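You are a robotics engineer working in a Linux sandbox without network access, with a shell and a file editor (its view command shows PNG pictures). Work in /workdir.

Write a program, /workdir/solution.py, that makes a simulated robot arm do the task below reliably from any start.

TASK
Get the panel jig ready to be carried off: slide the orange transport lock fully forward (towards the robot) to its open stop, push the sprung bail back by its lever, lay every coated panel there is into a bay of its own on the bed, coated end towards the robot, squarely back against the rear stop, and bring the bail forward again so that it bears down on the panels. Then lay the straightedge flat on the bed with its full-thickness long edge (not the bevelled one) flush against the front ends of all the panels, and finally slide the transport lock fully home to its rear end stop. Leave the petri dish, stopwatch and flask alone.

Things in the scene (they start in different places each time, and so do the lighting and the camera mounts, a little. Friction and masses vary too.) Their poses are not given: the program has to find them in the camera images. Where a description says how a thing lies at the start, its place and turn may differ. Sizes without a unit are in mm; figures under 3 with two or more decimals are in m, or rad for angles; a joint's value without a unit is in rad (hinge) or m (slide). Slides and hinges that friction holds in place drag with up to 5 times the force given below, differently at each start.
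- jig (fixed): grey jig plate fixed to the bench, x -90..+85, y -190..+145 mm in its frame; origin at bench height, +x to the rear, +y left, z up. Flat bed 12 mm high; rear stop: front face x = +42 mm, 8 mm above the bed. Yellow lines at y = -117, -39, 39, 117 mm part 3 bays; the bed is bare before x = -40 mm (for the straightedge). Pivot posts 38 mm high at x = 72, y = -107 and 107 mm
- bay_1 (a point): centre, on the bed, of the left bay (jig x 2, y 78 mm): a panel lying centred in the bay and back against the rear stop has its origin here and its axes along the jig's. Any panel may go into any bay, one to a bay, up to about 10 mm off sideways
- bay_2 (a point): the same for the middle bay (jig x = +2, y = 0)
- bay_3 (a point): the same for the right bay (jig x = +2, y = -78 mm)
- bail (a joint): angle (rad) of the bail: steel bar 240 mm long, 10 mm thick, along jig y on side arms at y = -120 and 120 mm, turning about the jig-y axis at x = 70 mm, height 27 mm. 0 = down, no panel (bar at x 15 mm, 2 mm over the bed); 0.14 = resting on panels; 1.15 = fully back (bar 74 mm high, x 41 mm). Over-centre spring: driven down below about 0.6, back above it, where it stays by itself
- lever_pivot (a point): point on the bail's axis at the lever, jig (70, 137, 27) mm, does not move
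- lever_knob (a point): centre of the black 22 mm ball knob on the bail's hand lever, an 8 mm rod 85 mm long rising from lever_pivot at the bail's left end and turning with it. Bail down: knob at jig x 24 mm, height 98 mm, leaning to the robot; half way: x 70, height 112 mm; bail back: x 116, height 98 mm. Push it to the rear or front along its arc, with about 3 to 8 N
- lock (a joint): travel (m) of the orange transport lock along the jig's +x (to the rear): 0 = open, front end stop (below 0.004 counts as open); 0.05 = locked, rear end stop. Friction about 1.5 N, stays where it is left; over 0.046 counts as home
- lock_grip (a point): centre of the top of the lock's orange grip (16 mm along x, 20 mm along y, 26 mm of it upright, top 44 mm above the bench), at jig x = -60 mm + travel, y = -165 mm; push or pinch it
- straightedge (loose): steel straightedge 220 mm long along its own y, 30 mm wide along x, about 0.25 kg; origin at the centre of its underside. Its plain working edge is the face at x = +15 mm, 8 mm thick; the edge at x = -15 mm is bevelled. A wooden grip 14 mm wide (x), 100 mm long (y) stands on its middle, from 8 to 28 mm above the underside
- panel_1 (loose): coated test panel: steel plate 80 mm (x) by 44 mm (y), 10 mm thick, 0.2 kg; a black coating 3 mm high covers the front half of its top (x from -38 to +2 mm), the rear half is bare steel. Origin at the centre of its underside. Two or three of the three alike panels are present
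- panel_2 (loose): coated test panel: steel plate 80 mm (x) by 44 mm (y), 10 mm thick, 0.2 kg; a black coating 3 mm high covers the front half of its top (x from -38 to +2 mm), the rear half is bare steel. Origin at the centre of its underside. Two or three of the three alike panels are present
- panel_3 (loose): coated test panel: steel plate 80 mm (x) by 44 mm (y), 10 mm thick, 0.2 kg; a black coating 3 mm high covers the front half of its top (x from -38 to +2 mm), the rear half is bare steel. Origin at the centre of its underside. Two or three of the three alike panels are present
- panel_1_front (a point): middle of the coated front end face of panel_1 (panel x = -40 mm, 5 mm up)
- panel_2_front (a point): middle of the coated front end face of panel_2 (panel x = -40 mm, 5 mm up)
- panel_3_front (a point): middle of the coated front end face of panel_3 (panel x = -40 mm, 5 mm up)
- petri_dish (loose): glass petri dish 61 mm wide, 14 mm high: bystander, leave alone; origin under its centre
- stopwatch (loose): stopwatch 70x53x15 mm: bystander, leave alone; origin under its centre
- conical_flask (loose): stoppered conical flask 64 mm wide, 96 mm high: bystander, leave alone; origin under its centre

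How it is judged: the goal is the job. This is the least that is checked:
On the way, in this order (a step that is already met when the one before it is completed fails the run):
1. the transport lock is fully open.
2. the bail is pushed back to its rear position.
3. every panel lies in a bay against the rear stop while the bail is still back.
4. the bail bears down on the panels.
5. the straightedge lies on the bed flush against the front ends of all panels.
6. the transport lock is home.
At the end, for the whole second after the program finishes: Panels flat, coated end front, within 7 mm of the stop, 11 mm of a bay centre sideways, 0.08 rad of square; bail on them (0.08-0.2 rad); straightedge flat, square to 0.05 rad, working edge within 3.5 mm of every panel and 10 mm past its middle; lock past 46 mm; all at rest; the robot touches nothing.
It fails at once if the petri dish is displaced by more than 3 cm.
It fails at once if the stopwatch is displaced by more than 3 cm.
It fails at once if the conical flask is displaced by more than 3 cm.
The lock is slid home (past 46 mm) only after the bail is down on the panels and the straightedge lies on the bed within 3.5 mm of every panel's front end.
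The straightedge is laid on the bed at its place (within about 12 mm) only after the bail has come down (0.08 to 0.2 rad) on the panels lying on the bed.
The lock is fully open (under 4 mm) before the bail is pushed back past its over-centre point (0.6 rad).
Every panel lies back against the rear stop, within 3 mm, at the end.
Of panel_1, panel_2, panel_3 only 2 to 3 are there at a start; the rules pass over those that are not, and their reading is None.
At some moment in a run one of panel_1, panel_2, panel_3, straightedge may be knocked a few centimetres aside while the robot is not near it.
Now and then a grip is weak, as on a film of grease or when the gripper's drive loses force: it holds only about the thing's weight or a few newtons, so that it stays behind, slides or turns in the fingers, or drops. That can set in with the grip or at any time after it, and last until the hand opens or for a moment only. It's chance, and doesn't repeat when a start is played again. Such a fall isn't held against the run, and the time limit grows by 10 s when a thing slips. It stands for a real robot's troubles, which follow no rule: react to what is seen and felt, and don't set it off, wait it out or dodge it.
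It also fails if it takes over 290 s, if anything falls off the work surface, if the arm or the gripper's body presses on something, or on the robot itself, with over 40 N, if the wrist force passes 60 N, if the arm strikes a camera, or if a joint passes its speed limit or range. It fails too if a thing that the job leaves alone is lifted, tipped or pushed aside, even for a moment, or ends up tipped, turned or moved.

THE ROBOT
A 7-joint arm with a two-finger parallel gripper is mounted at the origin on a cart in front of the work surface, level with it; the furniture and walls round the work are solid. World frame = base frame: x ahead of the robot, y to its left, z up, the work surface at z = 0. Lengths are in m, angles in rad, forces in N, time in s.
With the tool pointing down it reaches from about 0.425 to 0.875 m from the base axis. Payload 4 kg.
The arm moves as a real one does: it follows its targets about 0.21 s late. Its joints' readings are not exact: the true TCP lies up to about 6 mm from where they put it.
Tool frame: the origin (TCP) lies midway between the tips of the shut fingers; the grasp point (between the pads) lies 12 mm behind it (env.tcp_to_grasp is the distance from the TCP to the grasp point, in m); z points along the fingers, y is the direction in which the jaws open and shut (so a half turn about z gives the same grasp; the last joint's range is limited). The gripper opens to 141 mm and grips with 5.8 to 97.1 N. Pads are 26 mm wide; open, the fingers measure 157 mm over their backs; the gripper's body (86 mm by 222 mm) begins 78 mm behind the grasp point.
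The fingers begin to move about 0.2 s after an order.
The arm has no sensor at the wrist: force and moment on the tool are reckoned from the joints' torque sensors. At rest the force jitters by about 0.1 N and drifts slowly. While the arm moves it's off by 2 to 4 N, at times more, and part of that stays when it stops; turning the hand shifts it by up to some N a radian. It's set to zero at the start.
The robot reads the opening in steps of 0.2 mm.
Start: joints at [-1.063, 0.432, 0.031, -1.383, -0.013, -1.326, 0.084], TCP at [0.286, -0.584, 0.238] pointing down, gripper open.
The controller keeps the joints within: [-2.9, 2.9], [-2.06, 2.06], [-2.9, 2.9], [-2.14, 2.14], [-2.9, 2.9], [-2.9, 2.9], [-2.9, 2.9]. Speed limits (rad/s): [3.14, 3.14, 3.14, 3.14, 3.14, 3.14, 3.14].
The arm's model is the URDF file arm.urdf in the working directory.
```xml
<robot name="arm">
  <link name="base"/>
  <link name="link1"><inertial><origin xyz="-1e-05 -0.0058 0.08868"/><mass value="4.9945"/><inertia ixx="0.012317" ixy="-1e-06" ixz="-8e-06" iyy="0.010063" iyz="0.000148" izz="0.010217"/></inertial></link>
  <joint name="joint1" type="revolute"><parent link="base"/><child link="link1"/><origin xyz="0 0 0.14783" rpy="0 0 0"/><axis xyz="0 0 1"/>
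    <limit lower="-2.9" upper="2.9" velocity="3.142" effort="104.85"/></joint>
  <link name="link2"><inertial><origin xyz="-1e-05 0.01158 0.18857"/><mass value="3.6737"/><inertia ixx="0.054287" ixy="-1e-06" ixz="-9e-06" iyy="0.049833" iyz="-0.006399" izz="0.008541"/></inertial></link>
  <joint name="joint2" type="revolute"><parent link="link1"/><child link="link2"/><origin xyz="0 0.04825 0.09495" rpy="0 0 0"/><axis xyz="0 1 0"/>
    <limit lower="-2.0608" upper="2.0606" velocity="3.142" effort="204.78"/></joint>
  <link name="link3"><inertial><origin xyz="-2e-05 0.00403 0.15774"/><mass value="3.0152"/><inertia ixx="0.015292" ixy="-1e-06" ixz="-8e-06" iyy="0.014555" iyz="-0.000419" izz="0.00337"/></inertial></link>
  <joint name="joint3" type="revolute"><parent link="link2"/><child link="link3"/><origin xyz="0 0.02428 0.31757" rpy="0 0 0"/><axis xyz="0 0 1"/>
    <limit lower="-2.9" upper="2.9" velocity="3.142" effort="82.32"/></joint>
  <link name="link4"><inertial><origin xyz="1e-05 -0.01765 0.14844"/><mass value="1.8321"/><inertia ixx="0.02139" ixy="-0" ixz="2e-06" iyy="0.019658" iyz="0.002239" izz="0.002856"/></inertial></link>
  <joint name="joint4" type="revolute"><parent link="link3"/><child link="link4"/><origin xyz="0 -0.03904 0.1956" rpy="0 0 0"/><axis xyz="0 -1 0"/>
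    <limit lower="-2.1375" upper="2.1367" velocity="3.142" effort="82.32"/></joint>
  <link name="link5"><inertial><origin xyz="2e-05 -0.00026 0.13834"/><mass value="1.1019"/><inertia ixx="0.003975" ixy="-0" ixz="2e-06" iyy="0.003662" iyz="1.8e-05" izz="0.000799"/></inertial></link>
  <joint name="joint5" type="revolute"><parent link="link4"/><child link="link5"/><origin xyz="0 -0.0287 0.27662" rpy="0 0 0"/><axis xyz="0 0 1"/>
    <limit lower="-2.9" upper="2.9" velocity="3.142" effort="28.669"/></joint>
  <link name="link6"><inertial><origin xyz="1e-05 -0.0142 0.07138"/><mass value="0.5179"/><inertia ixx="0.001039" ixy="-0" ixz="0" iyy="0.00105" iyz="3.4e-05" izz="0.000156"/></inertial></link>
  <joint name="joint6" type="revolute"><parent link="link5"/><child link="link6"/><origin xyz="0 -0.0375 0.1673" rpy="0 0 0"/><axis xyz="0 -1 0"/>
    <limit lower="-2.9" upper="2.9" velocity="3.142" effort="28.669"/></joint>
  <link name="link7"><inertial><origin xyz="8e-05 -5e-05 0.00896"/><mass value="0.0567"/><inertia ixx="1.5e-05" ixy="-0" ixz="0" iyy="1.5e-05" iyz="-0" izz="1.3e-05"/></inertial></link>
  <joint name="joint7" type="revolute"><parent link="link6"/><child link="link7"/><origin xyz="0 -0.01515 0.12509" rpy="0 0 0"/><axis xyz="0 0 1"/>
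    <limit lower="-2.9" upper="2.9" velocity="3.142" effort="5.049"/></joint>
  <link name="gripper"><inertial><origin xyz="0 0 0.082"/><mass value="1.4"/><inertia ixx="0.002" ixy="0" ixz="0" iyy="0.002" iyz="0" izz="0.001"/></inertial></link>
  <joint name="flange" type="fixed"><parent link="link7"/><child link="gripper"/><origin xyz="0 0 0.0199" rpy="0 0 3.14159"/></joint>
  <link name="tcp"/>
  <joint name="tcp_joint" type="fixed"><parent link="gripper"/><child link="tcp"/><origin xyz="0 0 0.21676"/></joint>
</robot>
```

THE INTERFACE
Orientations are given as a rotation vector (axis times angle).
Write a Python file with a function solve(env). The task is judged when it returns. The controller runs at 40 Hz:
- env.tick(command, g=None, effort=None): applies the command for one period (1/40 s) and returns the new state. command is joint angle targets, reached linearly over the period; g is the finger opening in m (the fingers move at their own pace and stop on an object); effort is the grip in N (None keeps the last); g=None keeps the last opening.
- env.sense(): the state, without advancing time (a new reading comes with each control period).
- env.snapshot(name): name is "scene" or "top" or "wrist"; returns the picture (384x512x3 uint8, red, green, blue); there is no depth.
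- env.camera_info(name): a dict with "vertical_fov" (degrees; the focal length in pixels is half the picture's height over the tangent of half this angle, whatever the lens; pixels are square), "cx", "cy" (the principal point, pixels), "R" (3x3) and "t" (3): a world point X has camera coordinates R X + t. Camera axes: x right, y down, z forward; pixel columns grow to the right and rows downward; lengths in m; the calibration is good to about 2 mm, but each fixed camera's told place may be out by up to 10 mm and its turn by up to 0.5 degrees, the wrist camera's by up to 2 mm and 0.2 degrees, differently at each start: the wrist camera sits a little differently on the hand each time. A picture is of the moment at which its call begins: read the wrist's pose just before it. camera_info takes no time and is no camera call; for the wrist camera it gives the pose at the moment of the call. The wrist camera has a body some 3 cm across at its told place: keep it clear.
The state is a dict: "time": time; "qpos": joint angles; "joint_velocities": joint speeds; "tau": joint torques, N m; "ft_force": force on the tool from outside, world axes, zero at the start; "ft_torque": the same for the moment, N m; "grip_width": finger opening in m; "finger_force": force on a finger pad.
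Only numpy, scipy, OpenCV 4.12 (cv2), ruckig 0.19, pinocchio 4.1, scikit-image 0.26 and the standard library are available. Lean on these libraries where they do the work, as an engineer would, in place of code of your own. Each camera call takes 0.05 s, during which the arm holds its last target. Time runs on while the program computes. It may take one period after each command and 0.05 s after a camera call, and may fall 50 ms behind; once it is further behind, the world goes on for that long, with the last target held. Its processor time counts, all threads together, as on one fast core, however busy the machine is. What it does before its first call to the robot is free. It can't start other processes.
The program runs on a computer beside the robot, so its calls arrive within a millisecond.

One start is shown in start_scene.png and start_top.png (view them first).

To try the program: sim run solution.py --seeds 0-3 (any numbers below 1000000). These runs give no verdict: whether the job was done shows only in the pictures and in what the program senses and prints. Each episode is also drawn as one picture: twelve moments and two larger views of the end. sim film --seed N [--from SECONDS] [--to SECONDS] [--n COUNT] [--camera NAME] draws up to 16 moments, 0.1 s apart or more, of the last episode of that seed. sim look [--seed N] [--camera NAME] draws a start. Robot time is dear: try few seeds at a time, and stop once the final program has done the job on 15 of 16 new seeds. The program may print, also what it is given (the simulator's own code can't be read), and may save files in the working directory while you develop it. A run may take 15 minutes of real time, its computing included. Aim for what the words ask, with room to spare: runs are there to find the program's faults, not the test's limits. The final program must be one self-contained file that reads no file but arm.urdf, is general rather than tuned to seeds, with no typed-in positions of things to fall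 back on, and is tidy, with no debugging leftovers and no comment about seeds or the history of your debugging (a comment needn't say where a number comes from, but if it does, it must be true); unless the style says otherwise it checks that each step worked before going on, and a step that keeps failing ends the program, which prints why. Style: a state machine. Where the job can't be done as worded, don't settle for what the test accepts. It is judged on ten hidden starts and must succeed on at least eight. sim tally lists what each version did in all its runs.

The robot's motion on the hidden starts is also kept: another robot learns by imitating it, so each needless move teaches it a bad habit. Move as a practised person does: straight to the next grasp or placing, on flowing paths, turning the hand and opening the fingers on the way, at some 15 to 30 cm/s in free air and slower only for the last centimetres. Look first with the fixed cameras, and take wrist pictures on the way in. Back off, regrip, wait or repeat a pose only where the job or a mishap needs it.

View /workdir/start_scene.png

View /workdir/start_top.png

```bash
cd /workdir; ls -la; sim --help; cat arm.urdf | head -50; nproc; which python python3; python3 -c "import cv2, pinocchio, ruckig; print(cv2.__version__)"
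```

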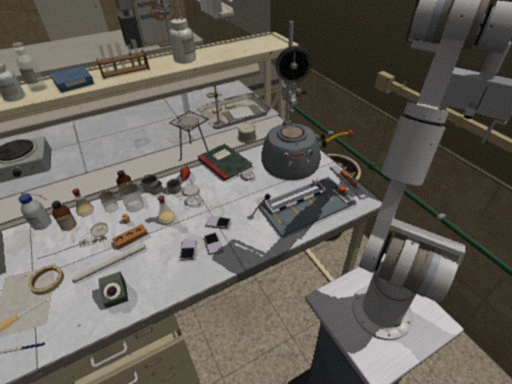

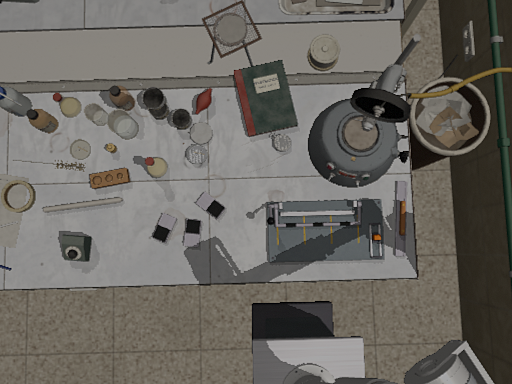

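```text
total 644
drwxr-xr-x  3 agent agent   4096 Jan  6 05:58 .
drwxr-xr-x 23 root  root    4096 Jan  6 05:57 ..
-rw-r--r--  1 agent agent   3473 Jan  1  1970 arm.urdf
drwxr-xr-x  2 agent agent   4096 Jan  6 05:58 pics
-rw-r--r--  1 agent agent 362609 Jan  1  1970 start_scene.png
-rw-r--r--  1 agent agent 274923 Jan  1  1970 start_top.png
usage: sim [-h] {run,look,film,tally} ...

positional arguments:
  {run,look,film,tally}

options:
  -h, --help            show this help message and exit
<robot name="arm">
  <link name="base"/>
  <link name="link1"><inertial><origin xyz="-1e-05 -0.0058 0.08868"/><mass value="4.9945"/><inertia ixx="0.012317" ixy="-1e-06" ixz="-8e-06" iyy="0.010063" iyz="0.000148" izz="0.010217"/></inertial></link>
  <joint name="joint1" type="revolute"><parent link="base"/><child link="link1"/><origin xyz="0 0 0.14783" rpy="0 0 0"/><axis xyz="0 0 1"/>
    <limit lower="-2.9" upper="2.9" velocity="3.142" effort="104.85"/></joint>
  <link name="link2"><inertial><origin xyz="-1e-05 0.01158 0.18857"/><mass value="3.6737"/><inertia ixx="0.054287" ixy="-1e-06" ixz="-9e-06" iyy="0.049833" iyz="-0.006399" izz="0.008541"/></inertial></link>
  <joint name="joint2" type="revolute"><parent link="link1"/><child link="link2"/><origin xyz="0 0.04825 0.09495" rpy="0 0 0"/><axis xyz="0 1 0"/>
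    <limit lower="-2.0608" upper="2.0606" velocity="3.142" effort="204.78"/></joint>
  <link name="link3"><inertial><origin xyz="-2e-05 0.00403 0.15774"/><mass value="3.0152"/><inertia ixx="0.015292" ixy="-1e-06" ixz="-8e-06" iyy="0.014555" iyz="-0.000419" izz="0.00337"/></inertial></link>
  <joint name="joint3" type="revolute"><parent link="link2"/><child link="link3"/><origin xyz="0 0.02428 0.31757" rpy="0 0 0"/><axis xyz="0 0 1"/>
    <limit lower="-2.9" upper="2.9" velocity="3.142" effort="82.32"/></joint>
  <link name="link4"><inertial><origin xyz="1e-05 -0.01765 0.14844"/><mass value="1.8321"/><inertia ixx="0.02139" ixy="-0" ixz="2e-06" iyy="0.019658" iyz="0.002239" izz="0.002856"/></inertial></link>
  <joint name="joint4" type="revolute"><parent link="link3"/><child link="link4"/><origin xyz="0 -0.03904 0.1956" rpy="0 0 0"/><axis xyz="0 -1 0"/>
    <limit lower="-2.1375" upper="2.1367" velocity="3.142" effort="82.32"/></joint>
  <link name="link5"><inertial><origin xyz="2e-05 -0.00026 0.13834"/><mass value="1.1019"/><inertia ixx="0.003975" ixy="-0" ixz="2e-06" iyy="0.003662" iyz="1.8e-05" izz="0.000799"/></inertial></link>
  <joint name="joint5" type="revolute"><parent link="link4"/><child link="link5"/><origin xyz="0 -0.0287 0.27662" rpy="0 0 0"/><axis xyz="0 0 1"/>
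    <limit lower="-2.9" upper="2.9" velocity="3.142" effort="28.669"/></joint>
  <link name="link6"><inertial><origin xyz="1e-05 -0.0142 0.07138"/><mass value="0.5179"/><inertia ixx="0.001039" ixy="-0" ixz="0" iyy="0.00105" iyz="3.4e-05" izz="0.000156"/></inertial></link>
  <joint name="joint6" type="revolute"><parent link="link5"/><child link="link6"/><origin xyz="0 -0.0375 0.1673" rpy="0 0 0"/><axis xyz="0 -1 0"/>
    <limit lower="-2.9" upper="2.9" velocity="3.142" effort="28.669"/></joint>
  <link name="link7"><inertial><origin xyz="8e-05 -5e-05 0.00896"/><mass value="0.0567"/><inertia ixx="1.5e-05" ixy="-0" ixz="0" iyy="1.5e-05" iyz="-0" izz="1.3e-05"/></inertial></link>
  <joint name="joint7" type="revolute"><parent link="link6"/><child link="link7"/><origin xyz="0 -0.01515 0.12509" rpy="0 0 0"/><axis xyz="0 0 1"/>
    <limit lower="-2.9" upper="2.9" velocity="3.142" effort="5.049"/></joint>
  <link name="gripper"><inertial><origin xyz="0 0 0.082"/><mass value="1.4"/><inertia ixx="0.002" ixy="0" ixz="0" iyy="0.002" iyz="0" izz="0.001"/></inertial></link>
  <joint name="flange" type="fixed"><parent link="link7"/><child link="gripper"/><origin xyz="0 0 0.0199" rpy="0 0 3.14159"/></joint>
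  <link name="tcp"/>
  <joint name="tcp_joint" type="fixed"><parent link="gripper"/><child link="tcp"/><origin xyz="0 0 0.21676"/></joint>
</robot>4
/bin/python
/bin/python3
4.12.0
```

```bash
cd /workdir; for c in run look film tally; do sim $c --help; done; ls pics; for s in 0 1 2 3 4 5; do sim look --seed $s --camera top; done; ls pics
```

```text
usage: sim run [-h] [--seeds SEEDS] [--film] program

positional arguments:
  program

options:
  -h, --help     show this help message and exit
  --seeds SEEDS
  --film
usage: sim look [-h] [--seed SEED] [--camera CAMERA]

options:
  -h, --help       show this help message and exit
  --seed SEED
  --camera CAMERA
usage: sim film [-h] [--seed SEED] [--from START] [--to STOP] [--n N]
                [--camera CAMERA]

options:
  -h, --help       show this help message and exit
  --seed SEED
  --from START
  --to STOP
  --n N
  --camera CAMERA
usage: sim tally [-h] [program]

positional arguments:
  program

options:
  -h, --help  show this help message and exit
picture: /workdir/pics/look_1.png
picture: /workdir/pics/look_2.png
picture: /workdir/pics/look_3.png
picture: /workdir/pics/look_4.png
picture: /workdir/pics/look_5.png
picture: /workdir/pics/look_6.png
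look_1.png
look_2.png
look_3.png
look_4.png
look_5.png
look_6.png
```

```bash
cd /workdir; python -c "
import cv2,numpy as np
ims=[cv2.imread(f'pics/look_{i}.png') for i in range(1,7)]
print(ims[0].shape)
cv2.imwrite('m.png',np.vstack([np.hstack(ims[0:3]),np.hstack(ims[3:6])]))
"; sim look --seed 0 --camera wrist
```

View /workdir/m.png

View /workdir/pics/look_7.png

```text
(384, 512, 3)
picture: /workdir/pics/look_7.png
```

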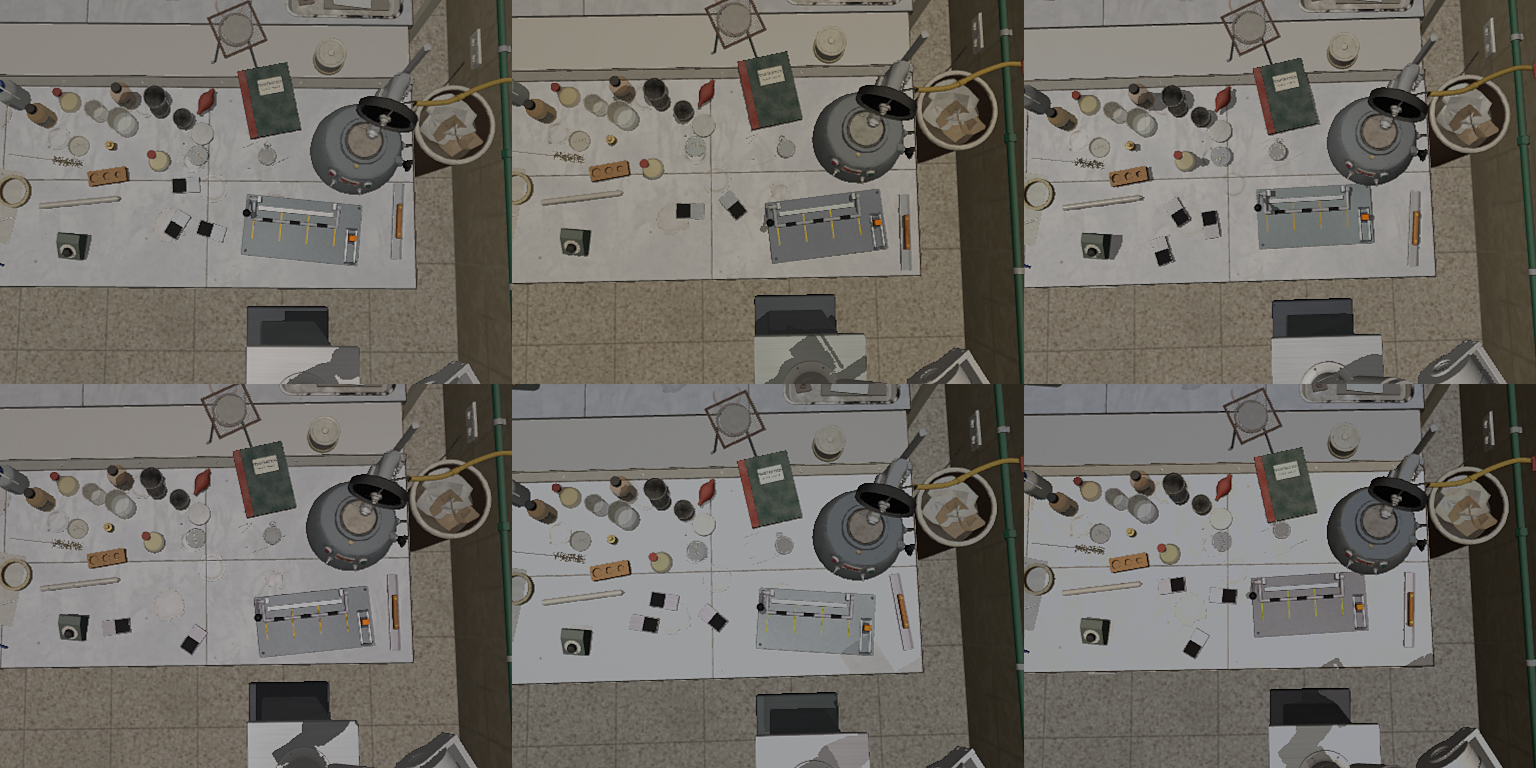

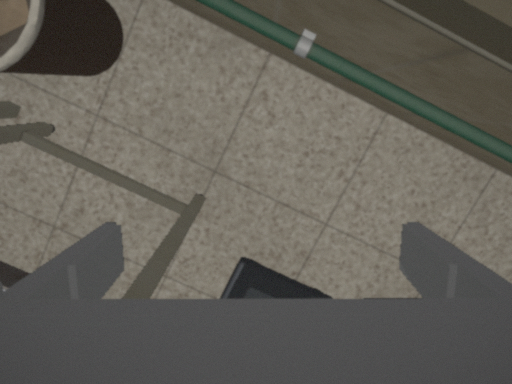

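```bash
cd /workdir; mkdir -p dev data; cat > dev/probe0.py <<'E'
import numpy as np, pickle, pinocchio as pin
def solve(env):
    np.set_printoptions(precision=4,suppress=True)
    s=env.sense(); print(s, env.tcp_to_grasp, [a for a in dir(env) if not a.startswith('_')])
    m=pin.buildModelFromUrdf('arm.urdf'); d=m.createData()
    pin.framesForwardKinematics(m,d,np.array(s['qpos'])); T=d.oMf[m.getFrameId('tcp')].homogeneous; print(T)
    for n in ['scene','top','wrist']:
        c=env.camera_info(n); print(n,c); R=np.array(c['R']);t=np.array(c['t']); print('pos',-R.T@t)
    C=np.eye(4);C[:3,:3]=R.T;C[:3,3]=-R.T@t
    print(np.linalg.inv(T)@C)
E
sim run dev/probe0.py --seeds 0
```

```text
seed 0: ran (1.3 s)
  peaks (forces smoothed over 0.04 s; joint_speed as a share of its limit): {'wrist_N': 0.04, 'joint_speed': 0.0}
  printed:
    {'time': 0.0, 'qpos': array([-1.0653,  0.4325,  0.0342, -1.3881, -0.0098, -1.3236,  0.0856]), 'joint_velocities': array([-0.0025, -0.0015, -0.0018, -0.0001,  0.0011,  0.0045,  0.0005]), 'tau': array([ -0.2576, -44.0157,  -1.8184,  14.7122,  -1.2146,  -0.0846,
             0.0097]), 'ft_force': array([0., 0., 0.]), 'ft_torque': array([-0.0019, -0.0013, -0.0029]), 'finger_force': 0.0, 'grip_width': 0.140576} 0.0115 ['IKError', 'camera_info', 'sense', 'snapshot', 'tcp_to_grasp', 'tick']
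    [[ 0.4381 -0.8989  0.0029  0.2865]
     [-0.8989 -0.4381  0.0046 -0.582 ]
     [-0.0028 -0.0046 -1.      0.2361]
     [ 0.      0.      0.      1.    ]]
    scene {'vertical_fov': 59.657267845313015, 'cx': 258.63959189934025, 'cy': 185.76643910598003, 'R': array([[-0.4791, -0.8775, -0.0234],
           [-0.5865,  0.3398, -0.7352],
           [ 0.6531, -0.3385, -0.6774]]), 't': array([0.3338, 0.3402, 0.9222])}
    pos [-0.2428  0.4895  0.8827]
    top {'vertical_fov': 43.522366677142635, 'cx': 260.18887569563407, 'cy': 198.26534626603777, 'R': array([[-0.0002, -1.    ,  0.0014],
           [-0.9951,  0.    , -0.0992],
           [ 0.0992, -0.0015, -0.9951]]), 't': array([0.1227, 0.572 , 1.3454])}
    pos [0.4357 0.1246 1.3953]
    wrist {'vertical_fov': 50.32313500379388, 'cx': 259.80805974599093, 'cy': 194.37482696773165, 'R': array([[-0.8991, -0.4377, -0.0048],
           [-0.4269,  0.8745,  0.2303],
           [-0.0966,  0.2091, -0.9731]]), 't': array([0.0046, 0.6007, 0.5866])}
    pos [ 0.3173 -0.646   0.4325]
    [[-0.0004 -0.9738 -0.2276  0.0704]
     [ 1.     -0.0004 -0.0002 -0.0005]
     [ 0.0002 -0.2276  0.9738 -0.1966]
     [ 0.      0.      0.      1.    ]]
1 run
```

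```bash
cd /workdir; cat > dev/kin.py <<'E'
import numpy as np, pinocchio as pin
np.set_printoptions(precision=3,suppress=True,linewidth=150)
m=pin.buildModelFromUrdf('arm.urdf'); d=m.createData(); F=m.getFrameId('tcp')
def Rz(y): c,s=np.cos(y),np.sin(y); return np.array([[c,s,0],[s,-c,0],[0,0,-1.]])
def ik(p,yaw,q3,q):
    q=q.copy(); q[2]=q3; idx=[0,1,3,4,5,6]
    for _ in range(50):
        pin.framesForwardKinematics(m,d,q); T=d.oMf[F]
        e=np.r_[p-T.translation,pin.log3(Rz(yaw)@T.rotation.T)]
        if abs(e).max()<1e-6: return q
        J=pin.computeFrameJacobian(m,d,q,F,pin.LOCAL_WORLD_ALIGNED)
        dq=np.linalg.solve(J[:,idx],e); q[idx]+=dq*min(1,.3/abs(dq).max())
    return q*np.nan
q0=np.array([-1.063, 0.432, 0.031, -1.383, -0.013, -1.326, 0.084])
if __name__=='__main__':
  for p in [(.42,0,.02),(.42,0,.1),(.42,0,.2),(.45,.3,0),(.45,.3,.15),(.65,.4,0),(.65,.4,.15),(.55,0,.2),(.55,-.25,.02)]:
    for q3 in (0,.3,.6,-.6):
        q=q0.copy();q[0]=np.arctan2(p[1],p[0])
        print(p,q3,ik(np.array(p),np.arctan2(p[1],p[0]),q3,q))
E
python dev/kin.py; for s in $(seq 6 45); do sim look --seed $s --camera top >/dev/null; done; ls pics | wc -l
python -c "
import cv2,numpy as np
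ims=[cv2.imread(f'pics/look_{i}.png')[110:300,90:440] for i in range(8,48)]
cv2.imwrite('m.png',np.vstack([np.hstack(ims[i:i+5]) for i in range(0,40,5)]))
"
```

View /workdir/m.png

```text
(0.42, 0, 0.02) 0 [ 0.114  0.292  0.    -2.197  0.    -0.653  0.114]
(0.42, 0, 0.02) 0.3 [-0.145  0.251  0.3   -2.254 -0.121 -0.651  0.243]
(0.42, 0, 0.02) 0.6 [-0.401  0.229  0.6   -2.307 -0.212 -0.655  0.356]
(0.42, 0, 0.02) -0.6 [ 0.6    0.468 -0.6   -2.076  0.401 -0.711 -0.259]
(0.42, 0, 0.1) 0 [ 0.114  0.155  0.    -2.121 -0.    -0.865  0.114]
(0.42, 0, 0.1) 0.3 [-0.159  0.114  0.3   -2.17  -0.044 -0.863  0.168]
(0.42, 0, 0.1) 0.6 [-0.429  0.082  0.6   -2.214 -0.061 -0.861  0.209]
(0.42, 0, 0.1) -0.6 [ 0.633  0.301 -0.6   -2.022  0.219 -0.881 -0.086]
(0.42, 0, 0.2) 0 [ 0.114  0.035  0.    -1.988  0.    -1.119  0.114]
(0.42, 0, 0.2) 0.3 [-0.18  -0.007  0.3   -2.031  0.002 -1.118  0.119]
(0.42, 0, 0.2) 0.6 [-0.477 -0.052  0.6   -2.07   0.032 -1.115  0.108]
(0.42, 0, 0.2) -0.6 [ 0.676  0.148 -0.6   -1.903  0.093 -1.118  0.04 ]
(0.45, 0.3, 0) 0 [ 0.677  0.496  0.    -1.92   0.    -0.725  0.089]
(0.45, 0.3, 0) 0.3 [ 0.44   0.458  0.3   -1.987 -0.198 -0.724  0.272]
(0.45, 0.3, 0) 0.6 [ 0.202  0.453  0.6   -2.049 -0.372 -0.747  0.444]
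(0.45, 0.3, 0) -0.6 [ 1.096  0.689 -0.6   -1.788  0.511 -0.825 -0.342]
(0.45, 0.3, 0.15) 0 [ 0.677  0.304  0.    -1.787 -0.    -1.05   0.089]
(0.45, 0.3, 0.15) 0.3 [ 0.431  0.264  0.3   -1.841 -0.089 -1.049  0.178]
(0.45, 0.3, 0.15) 0.6 [ 0.183  0.244  0.6   -1.892 -0.158 -1.053  0.26 ]
(0.45, 0.3, 0.15) -0.6 [ 1.118  0.466 -0.6   -1.68   0.291 -1.087 -0.157]
(0.65, 0.4, 0) 0 [ 0.614  0.833  0.    -1.272 -0.    -1.036  0.063]
(0.65, 0.4, 0) 0.3 [ 0.439  0.796  0.3   -1.345 -0.248 -1.037  0.228]
(0.65, 0.4, 0) 0.6 [ 0.254  0.799  0.6   -1.415 -0.478 -1.075  0.39 ]
(0.65, 0.4, 0) -0.6 [ 0.892  1.015 -0.6   -1.139  0.555 -1.142 -0.259]
(0.65, 0.4, 0.15) 0 [ 0.614  0.71   0.    -1.135 -0.    -1.296  0.063]
(0.65, 0.4, 0.15) 0.3 [ 0.447  0.671  0.3   -1.202 -0.192 -1.296  0.186]
(0.65, 0.4, 0.15) 0.6 [ 0.27   0.665  0.6   -1.267 -0.368 -1.318  0.309]
(0.65, 0.4, 0.15) -0.6 [ 0.874  0.877 -0.6   -1.013  0.459 -1.37  -0.188]
(0.55, 0, 0.2) 0 [ 0.087  0.276  0.    -1.699  0.    -1.166  0.087]
(0.55, 0, 0.2) 0.3 [-0.159  0.236  0.3   -1.752 -0.075 -1.165  0.163]
(0.55, 0, 0.2) 0.6 [-0.408  0.213  0.6   -1.801 -0.13  -1.167  0.232]
(0.55, 0, 0.2) -0.6 [ 0.525  0.431 -0.6   -1.596  0.257 -1.194 -0.127]
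(0.55, -0.25, 0.02) 0 [-0.347  0.558  0.    -1.744 -0.    -0.84   0.079]
(0.55, -0.25, 0.02) 0.3 [-0.571  0.521  0.3   -1.81  -0.199 -0.84   0.252]
(0.55, -0.25, 0.02) 0.6 [-0.797  0.518  0.6   -1.873 -0.376 -0.865  0.417]
(0.55, -0.25, 0.02) -0.6 [ 0.039  0.749 -0.6   -1.613  0.497 -0.937 -0.31 ]
47
```

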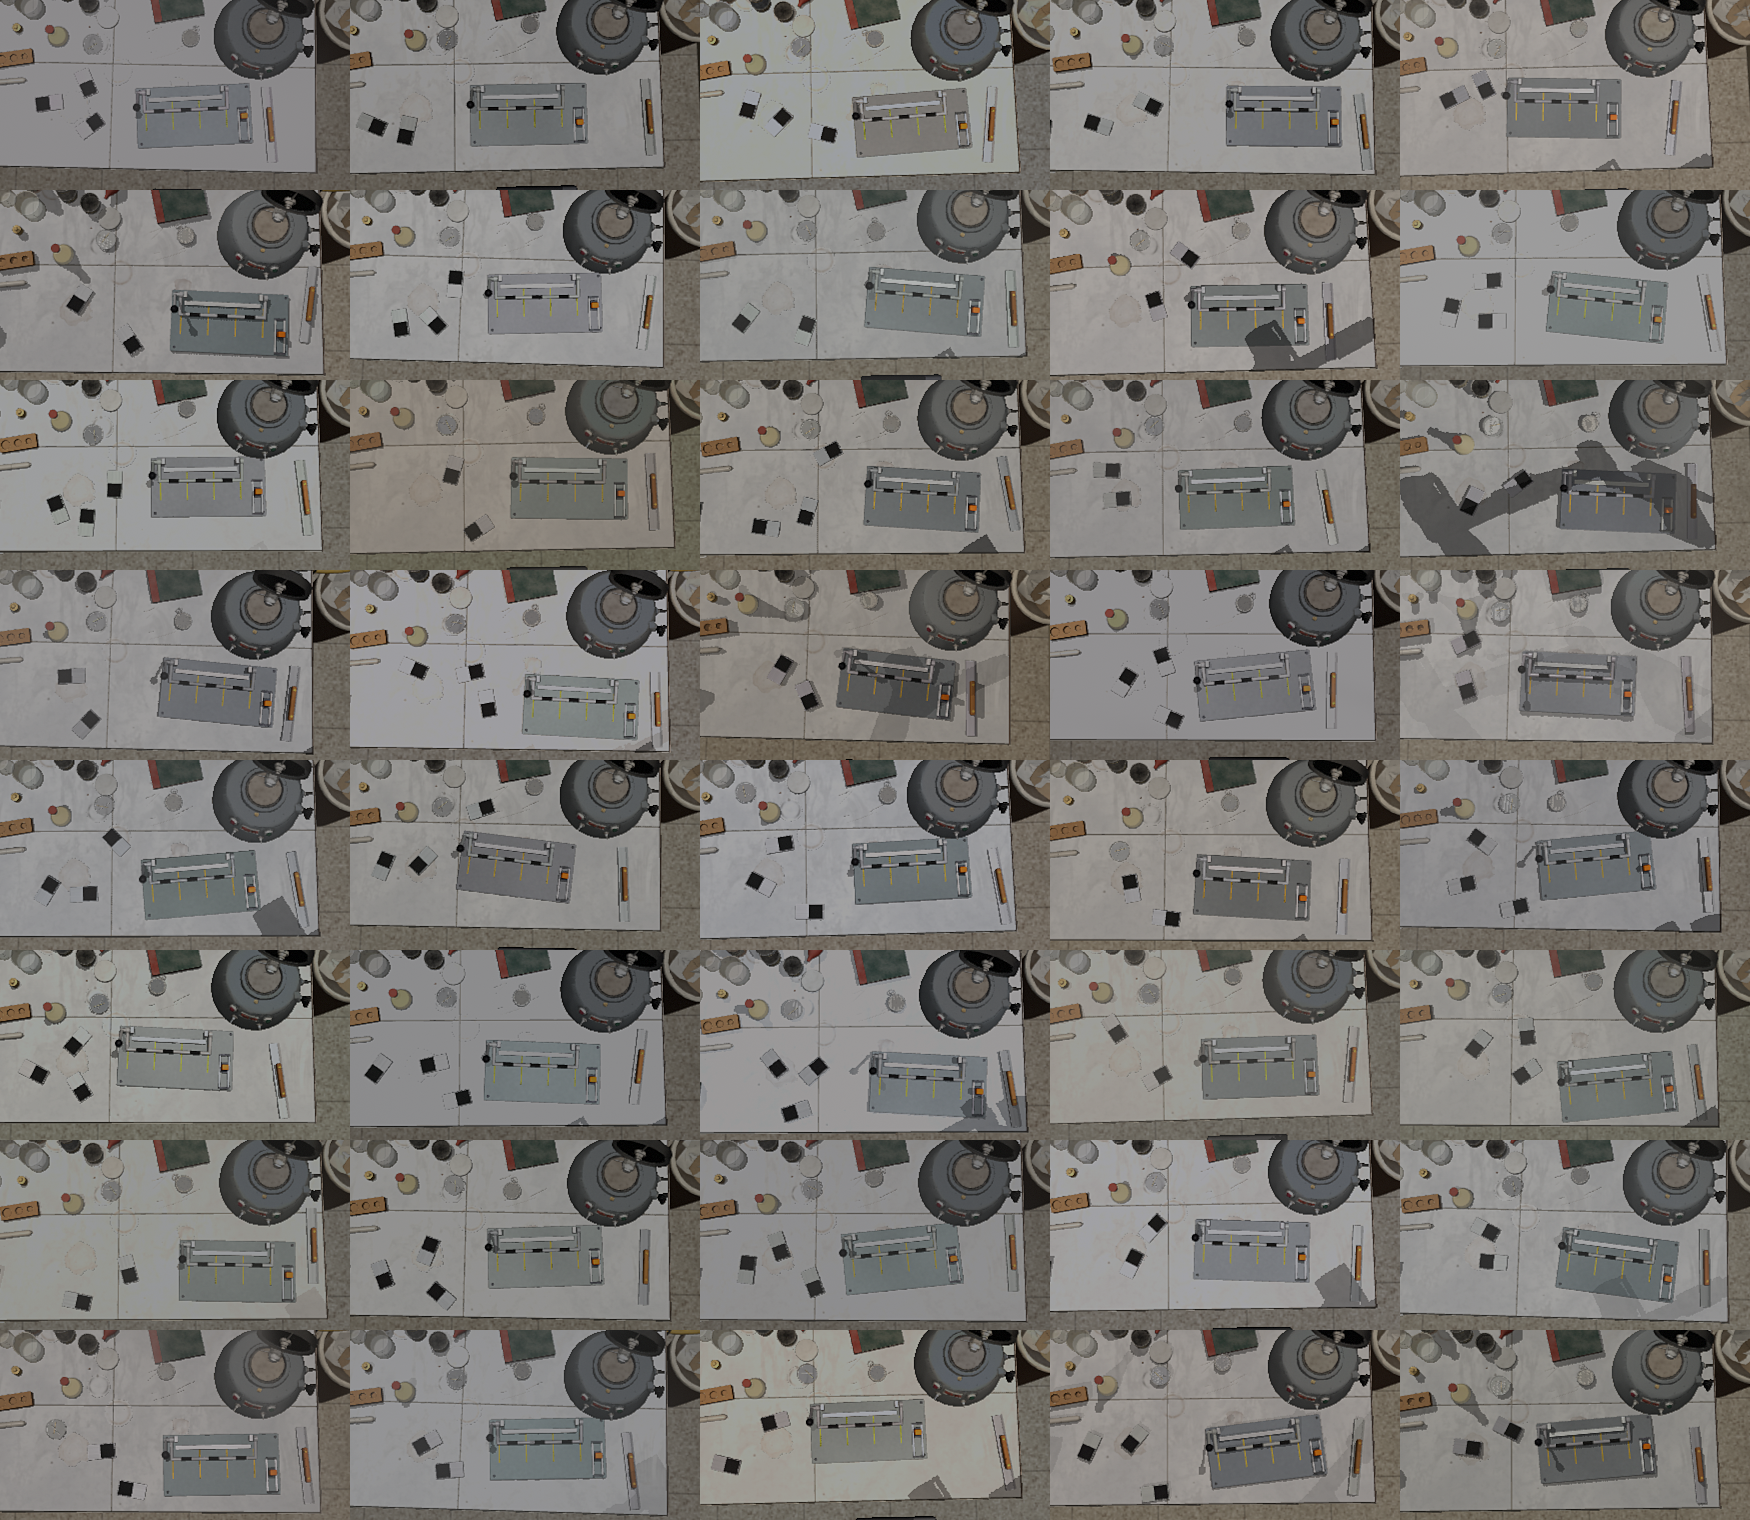

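```bash
cd /workdir; cat > dev/probe1.py <<'E'
import numpy as np, pickle, pinocchio as pin, cv2, time
m=pin.buildModelFromUrdf('arm.urdf'); d=m.createData(); F=m.getFrameId('tcp')
def Rz(y): c,s=np.cos(y),np.sin(y); return np.array([[c,s,0],[s,-c,0],[0,0,-1.]])
def ik(x,q):
    q=q.copy(); q[2]=x[4]; idx=[0,1,3,4,5,6]
    for _ in range(50):
        pin.framesForwardKinematics(m,d,q); T=d.oMf[F]
        e=np.r_[x[:3]-T.translation,pin.log3(Rz(x[3])@T.rotation.T)]
        if abs(e).max()<1e-6: break
        J=pin.computeFrameJacobian(m,d,q,F,pin.LOCAL_WORLD_ALIGNED)
        dq=np.linalg.solve(J[:,idx],e); q[idx]+=dq*min(1,.3/abs(dq).max())
    return q
def fk(q):
    pin.framesForwardKinematics(m,d,np.array(q)); return d.oMf[F].homogeneous.copy()
def solve(env):
    s=env.sense(); q=np.array(s['qpos']); T=fk(q)
    x=np.r_[T[:3,3],np.arctan2(T[1,0],T[0,0]),q[2]]
    shots=[];log=[]
    def snap(n):
        s=env.sense(); c=env.camera_info(n); im=env.snapshot(n); shots.append(dict(n=n,c=c,im=im,s=s,T=fk(s['qpos'])))
    def go(g,dur,w=None,hold=16):
        nonlocal x,q
        g=np.array(g,float);n=int(dur*40);x0=x
        for i in range(1,n+1+hold):
            u=min(1,i/n); x=x0+(g-x0)*(10*u**3-15*u**4+6*u**5); q=ik(x,q); s=env.tick(q,g=w); log.append((x.copy(),q.copy(),s,fk(s['qpos'])))
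    snap('top');snap('scene')
    go([.47,-.2,.2,0,0],2.2,hold=0); snap('wrist'); go(x,.4,hold=0); snap('wrist')
    go([.47,-.25,.1,0,0],.9,w=.05); snap('wrist')
    go([.46,-.02,.22,0,0],1.3,w=0); snap('wrist');snap('scene');snap('top')
    go([.48,-.02,.13,0,0],.8,w=.141); snap('wrist')
    go([.5,.1,.17,-1.57,0],1.4); snap('wrist');snap('scene')
    go([.5,.36,.2,0,0],1.5,w=.07); snap('wrist');snap('scene')
    go([.5,.36,.11,0,0],.9); snap('wrist')
    pickle.dump((shots,log),open('data/survey_%d.pkl'%(time.time()%100000),'wb'))
E
sim run dev/probe1.py --seeds 0; ls data; python -c "
import pickle,glob,cv2,numpy as np
shots,log=pickle.load(open(glob.glob('data/survey*')[0],'rb'))
w=[s['im'][...,::-1] for s in shots if s['n']=='wrist'][1:]
sc=[s['im'][...,::-1] for s in shots if s['n']=='scene'][1:3]
a=w+sc
cv2.imwrite('m.png',np.vstack([np.hstack(a[i:i+3]) for i in (0,3,6)]))
"
```

View /workdir/m.png

```text
seed 0: ran (13.8 s)
  peaks (forces smoothed over 0.04 s; joint_speed as a share of its limit): {'wrist_N': 2.29, 'joint_speed': 0.73}
seed 0 drawn, picture: /workdir/pics/film_2_0.png
1 run
survey_15501.pkl
```

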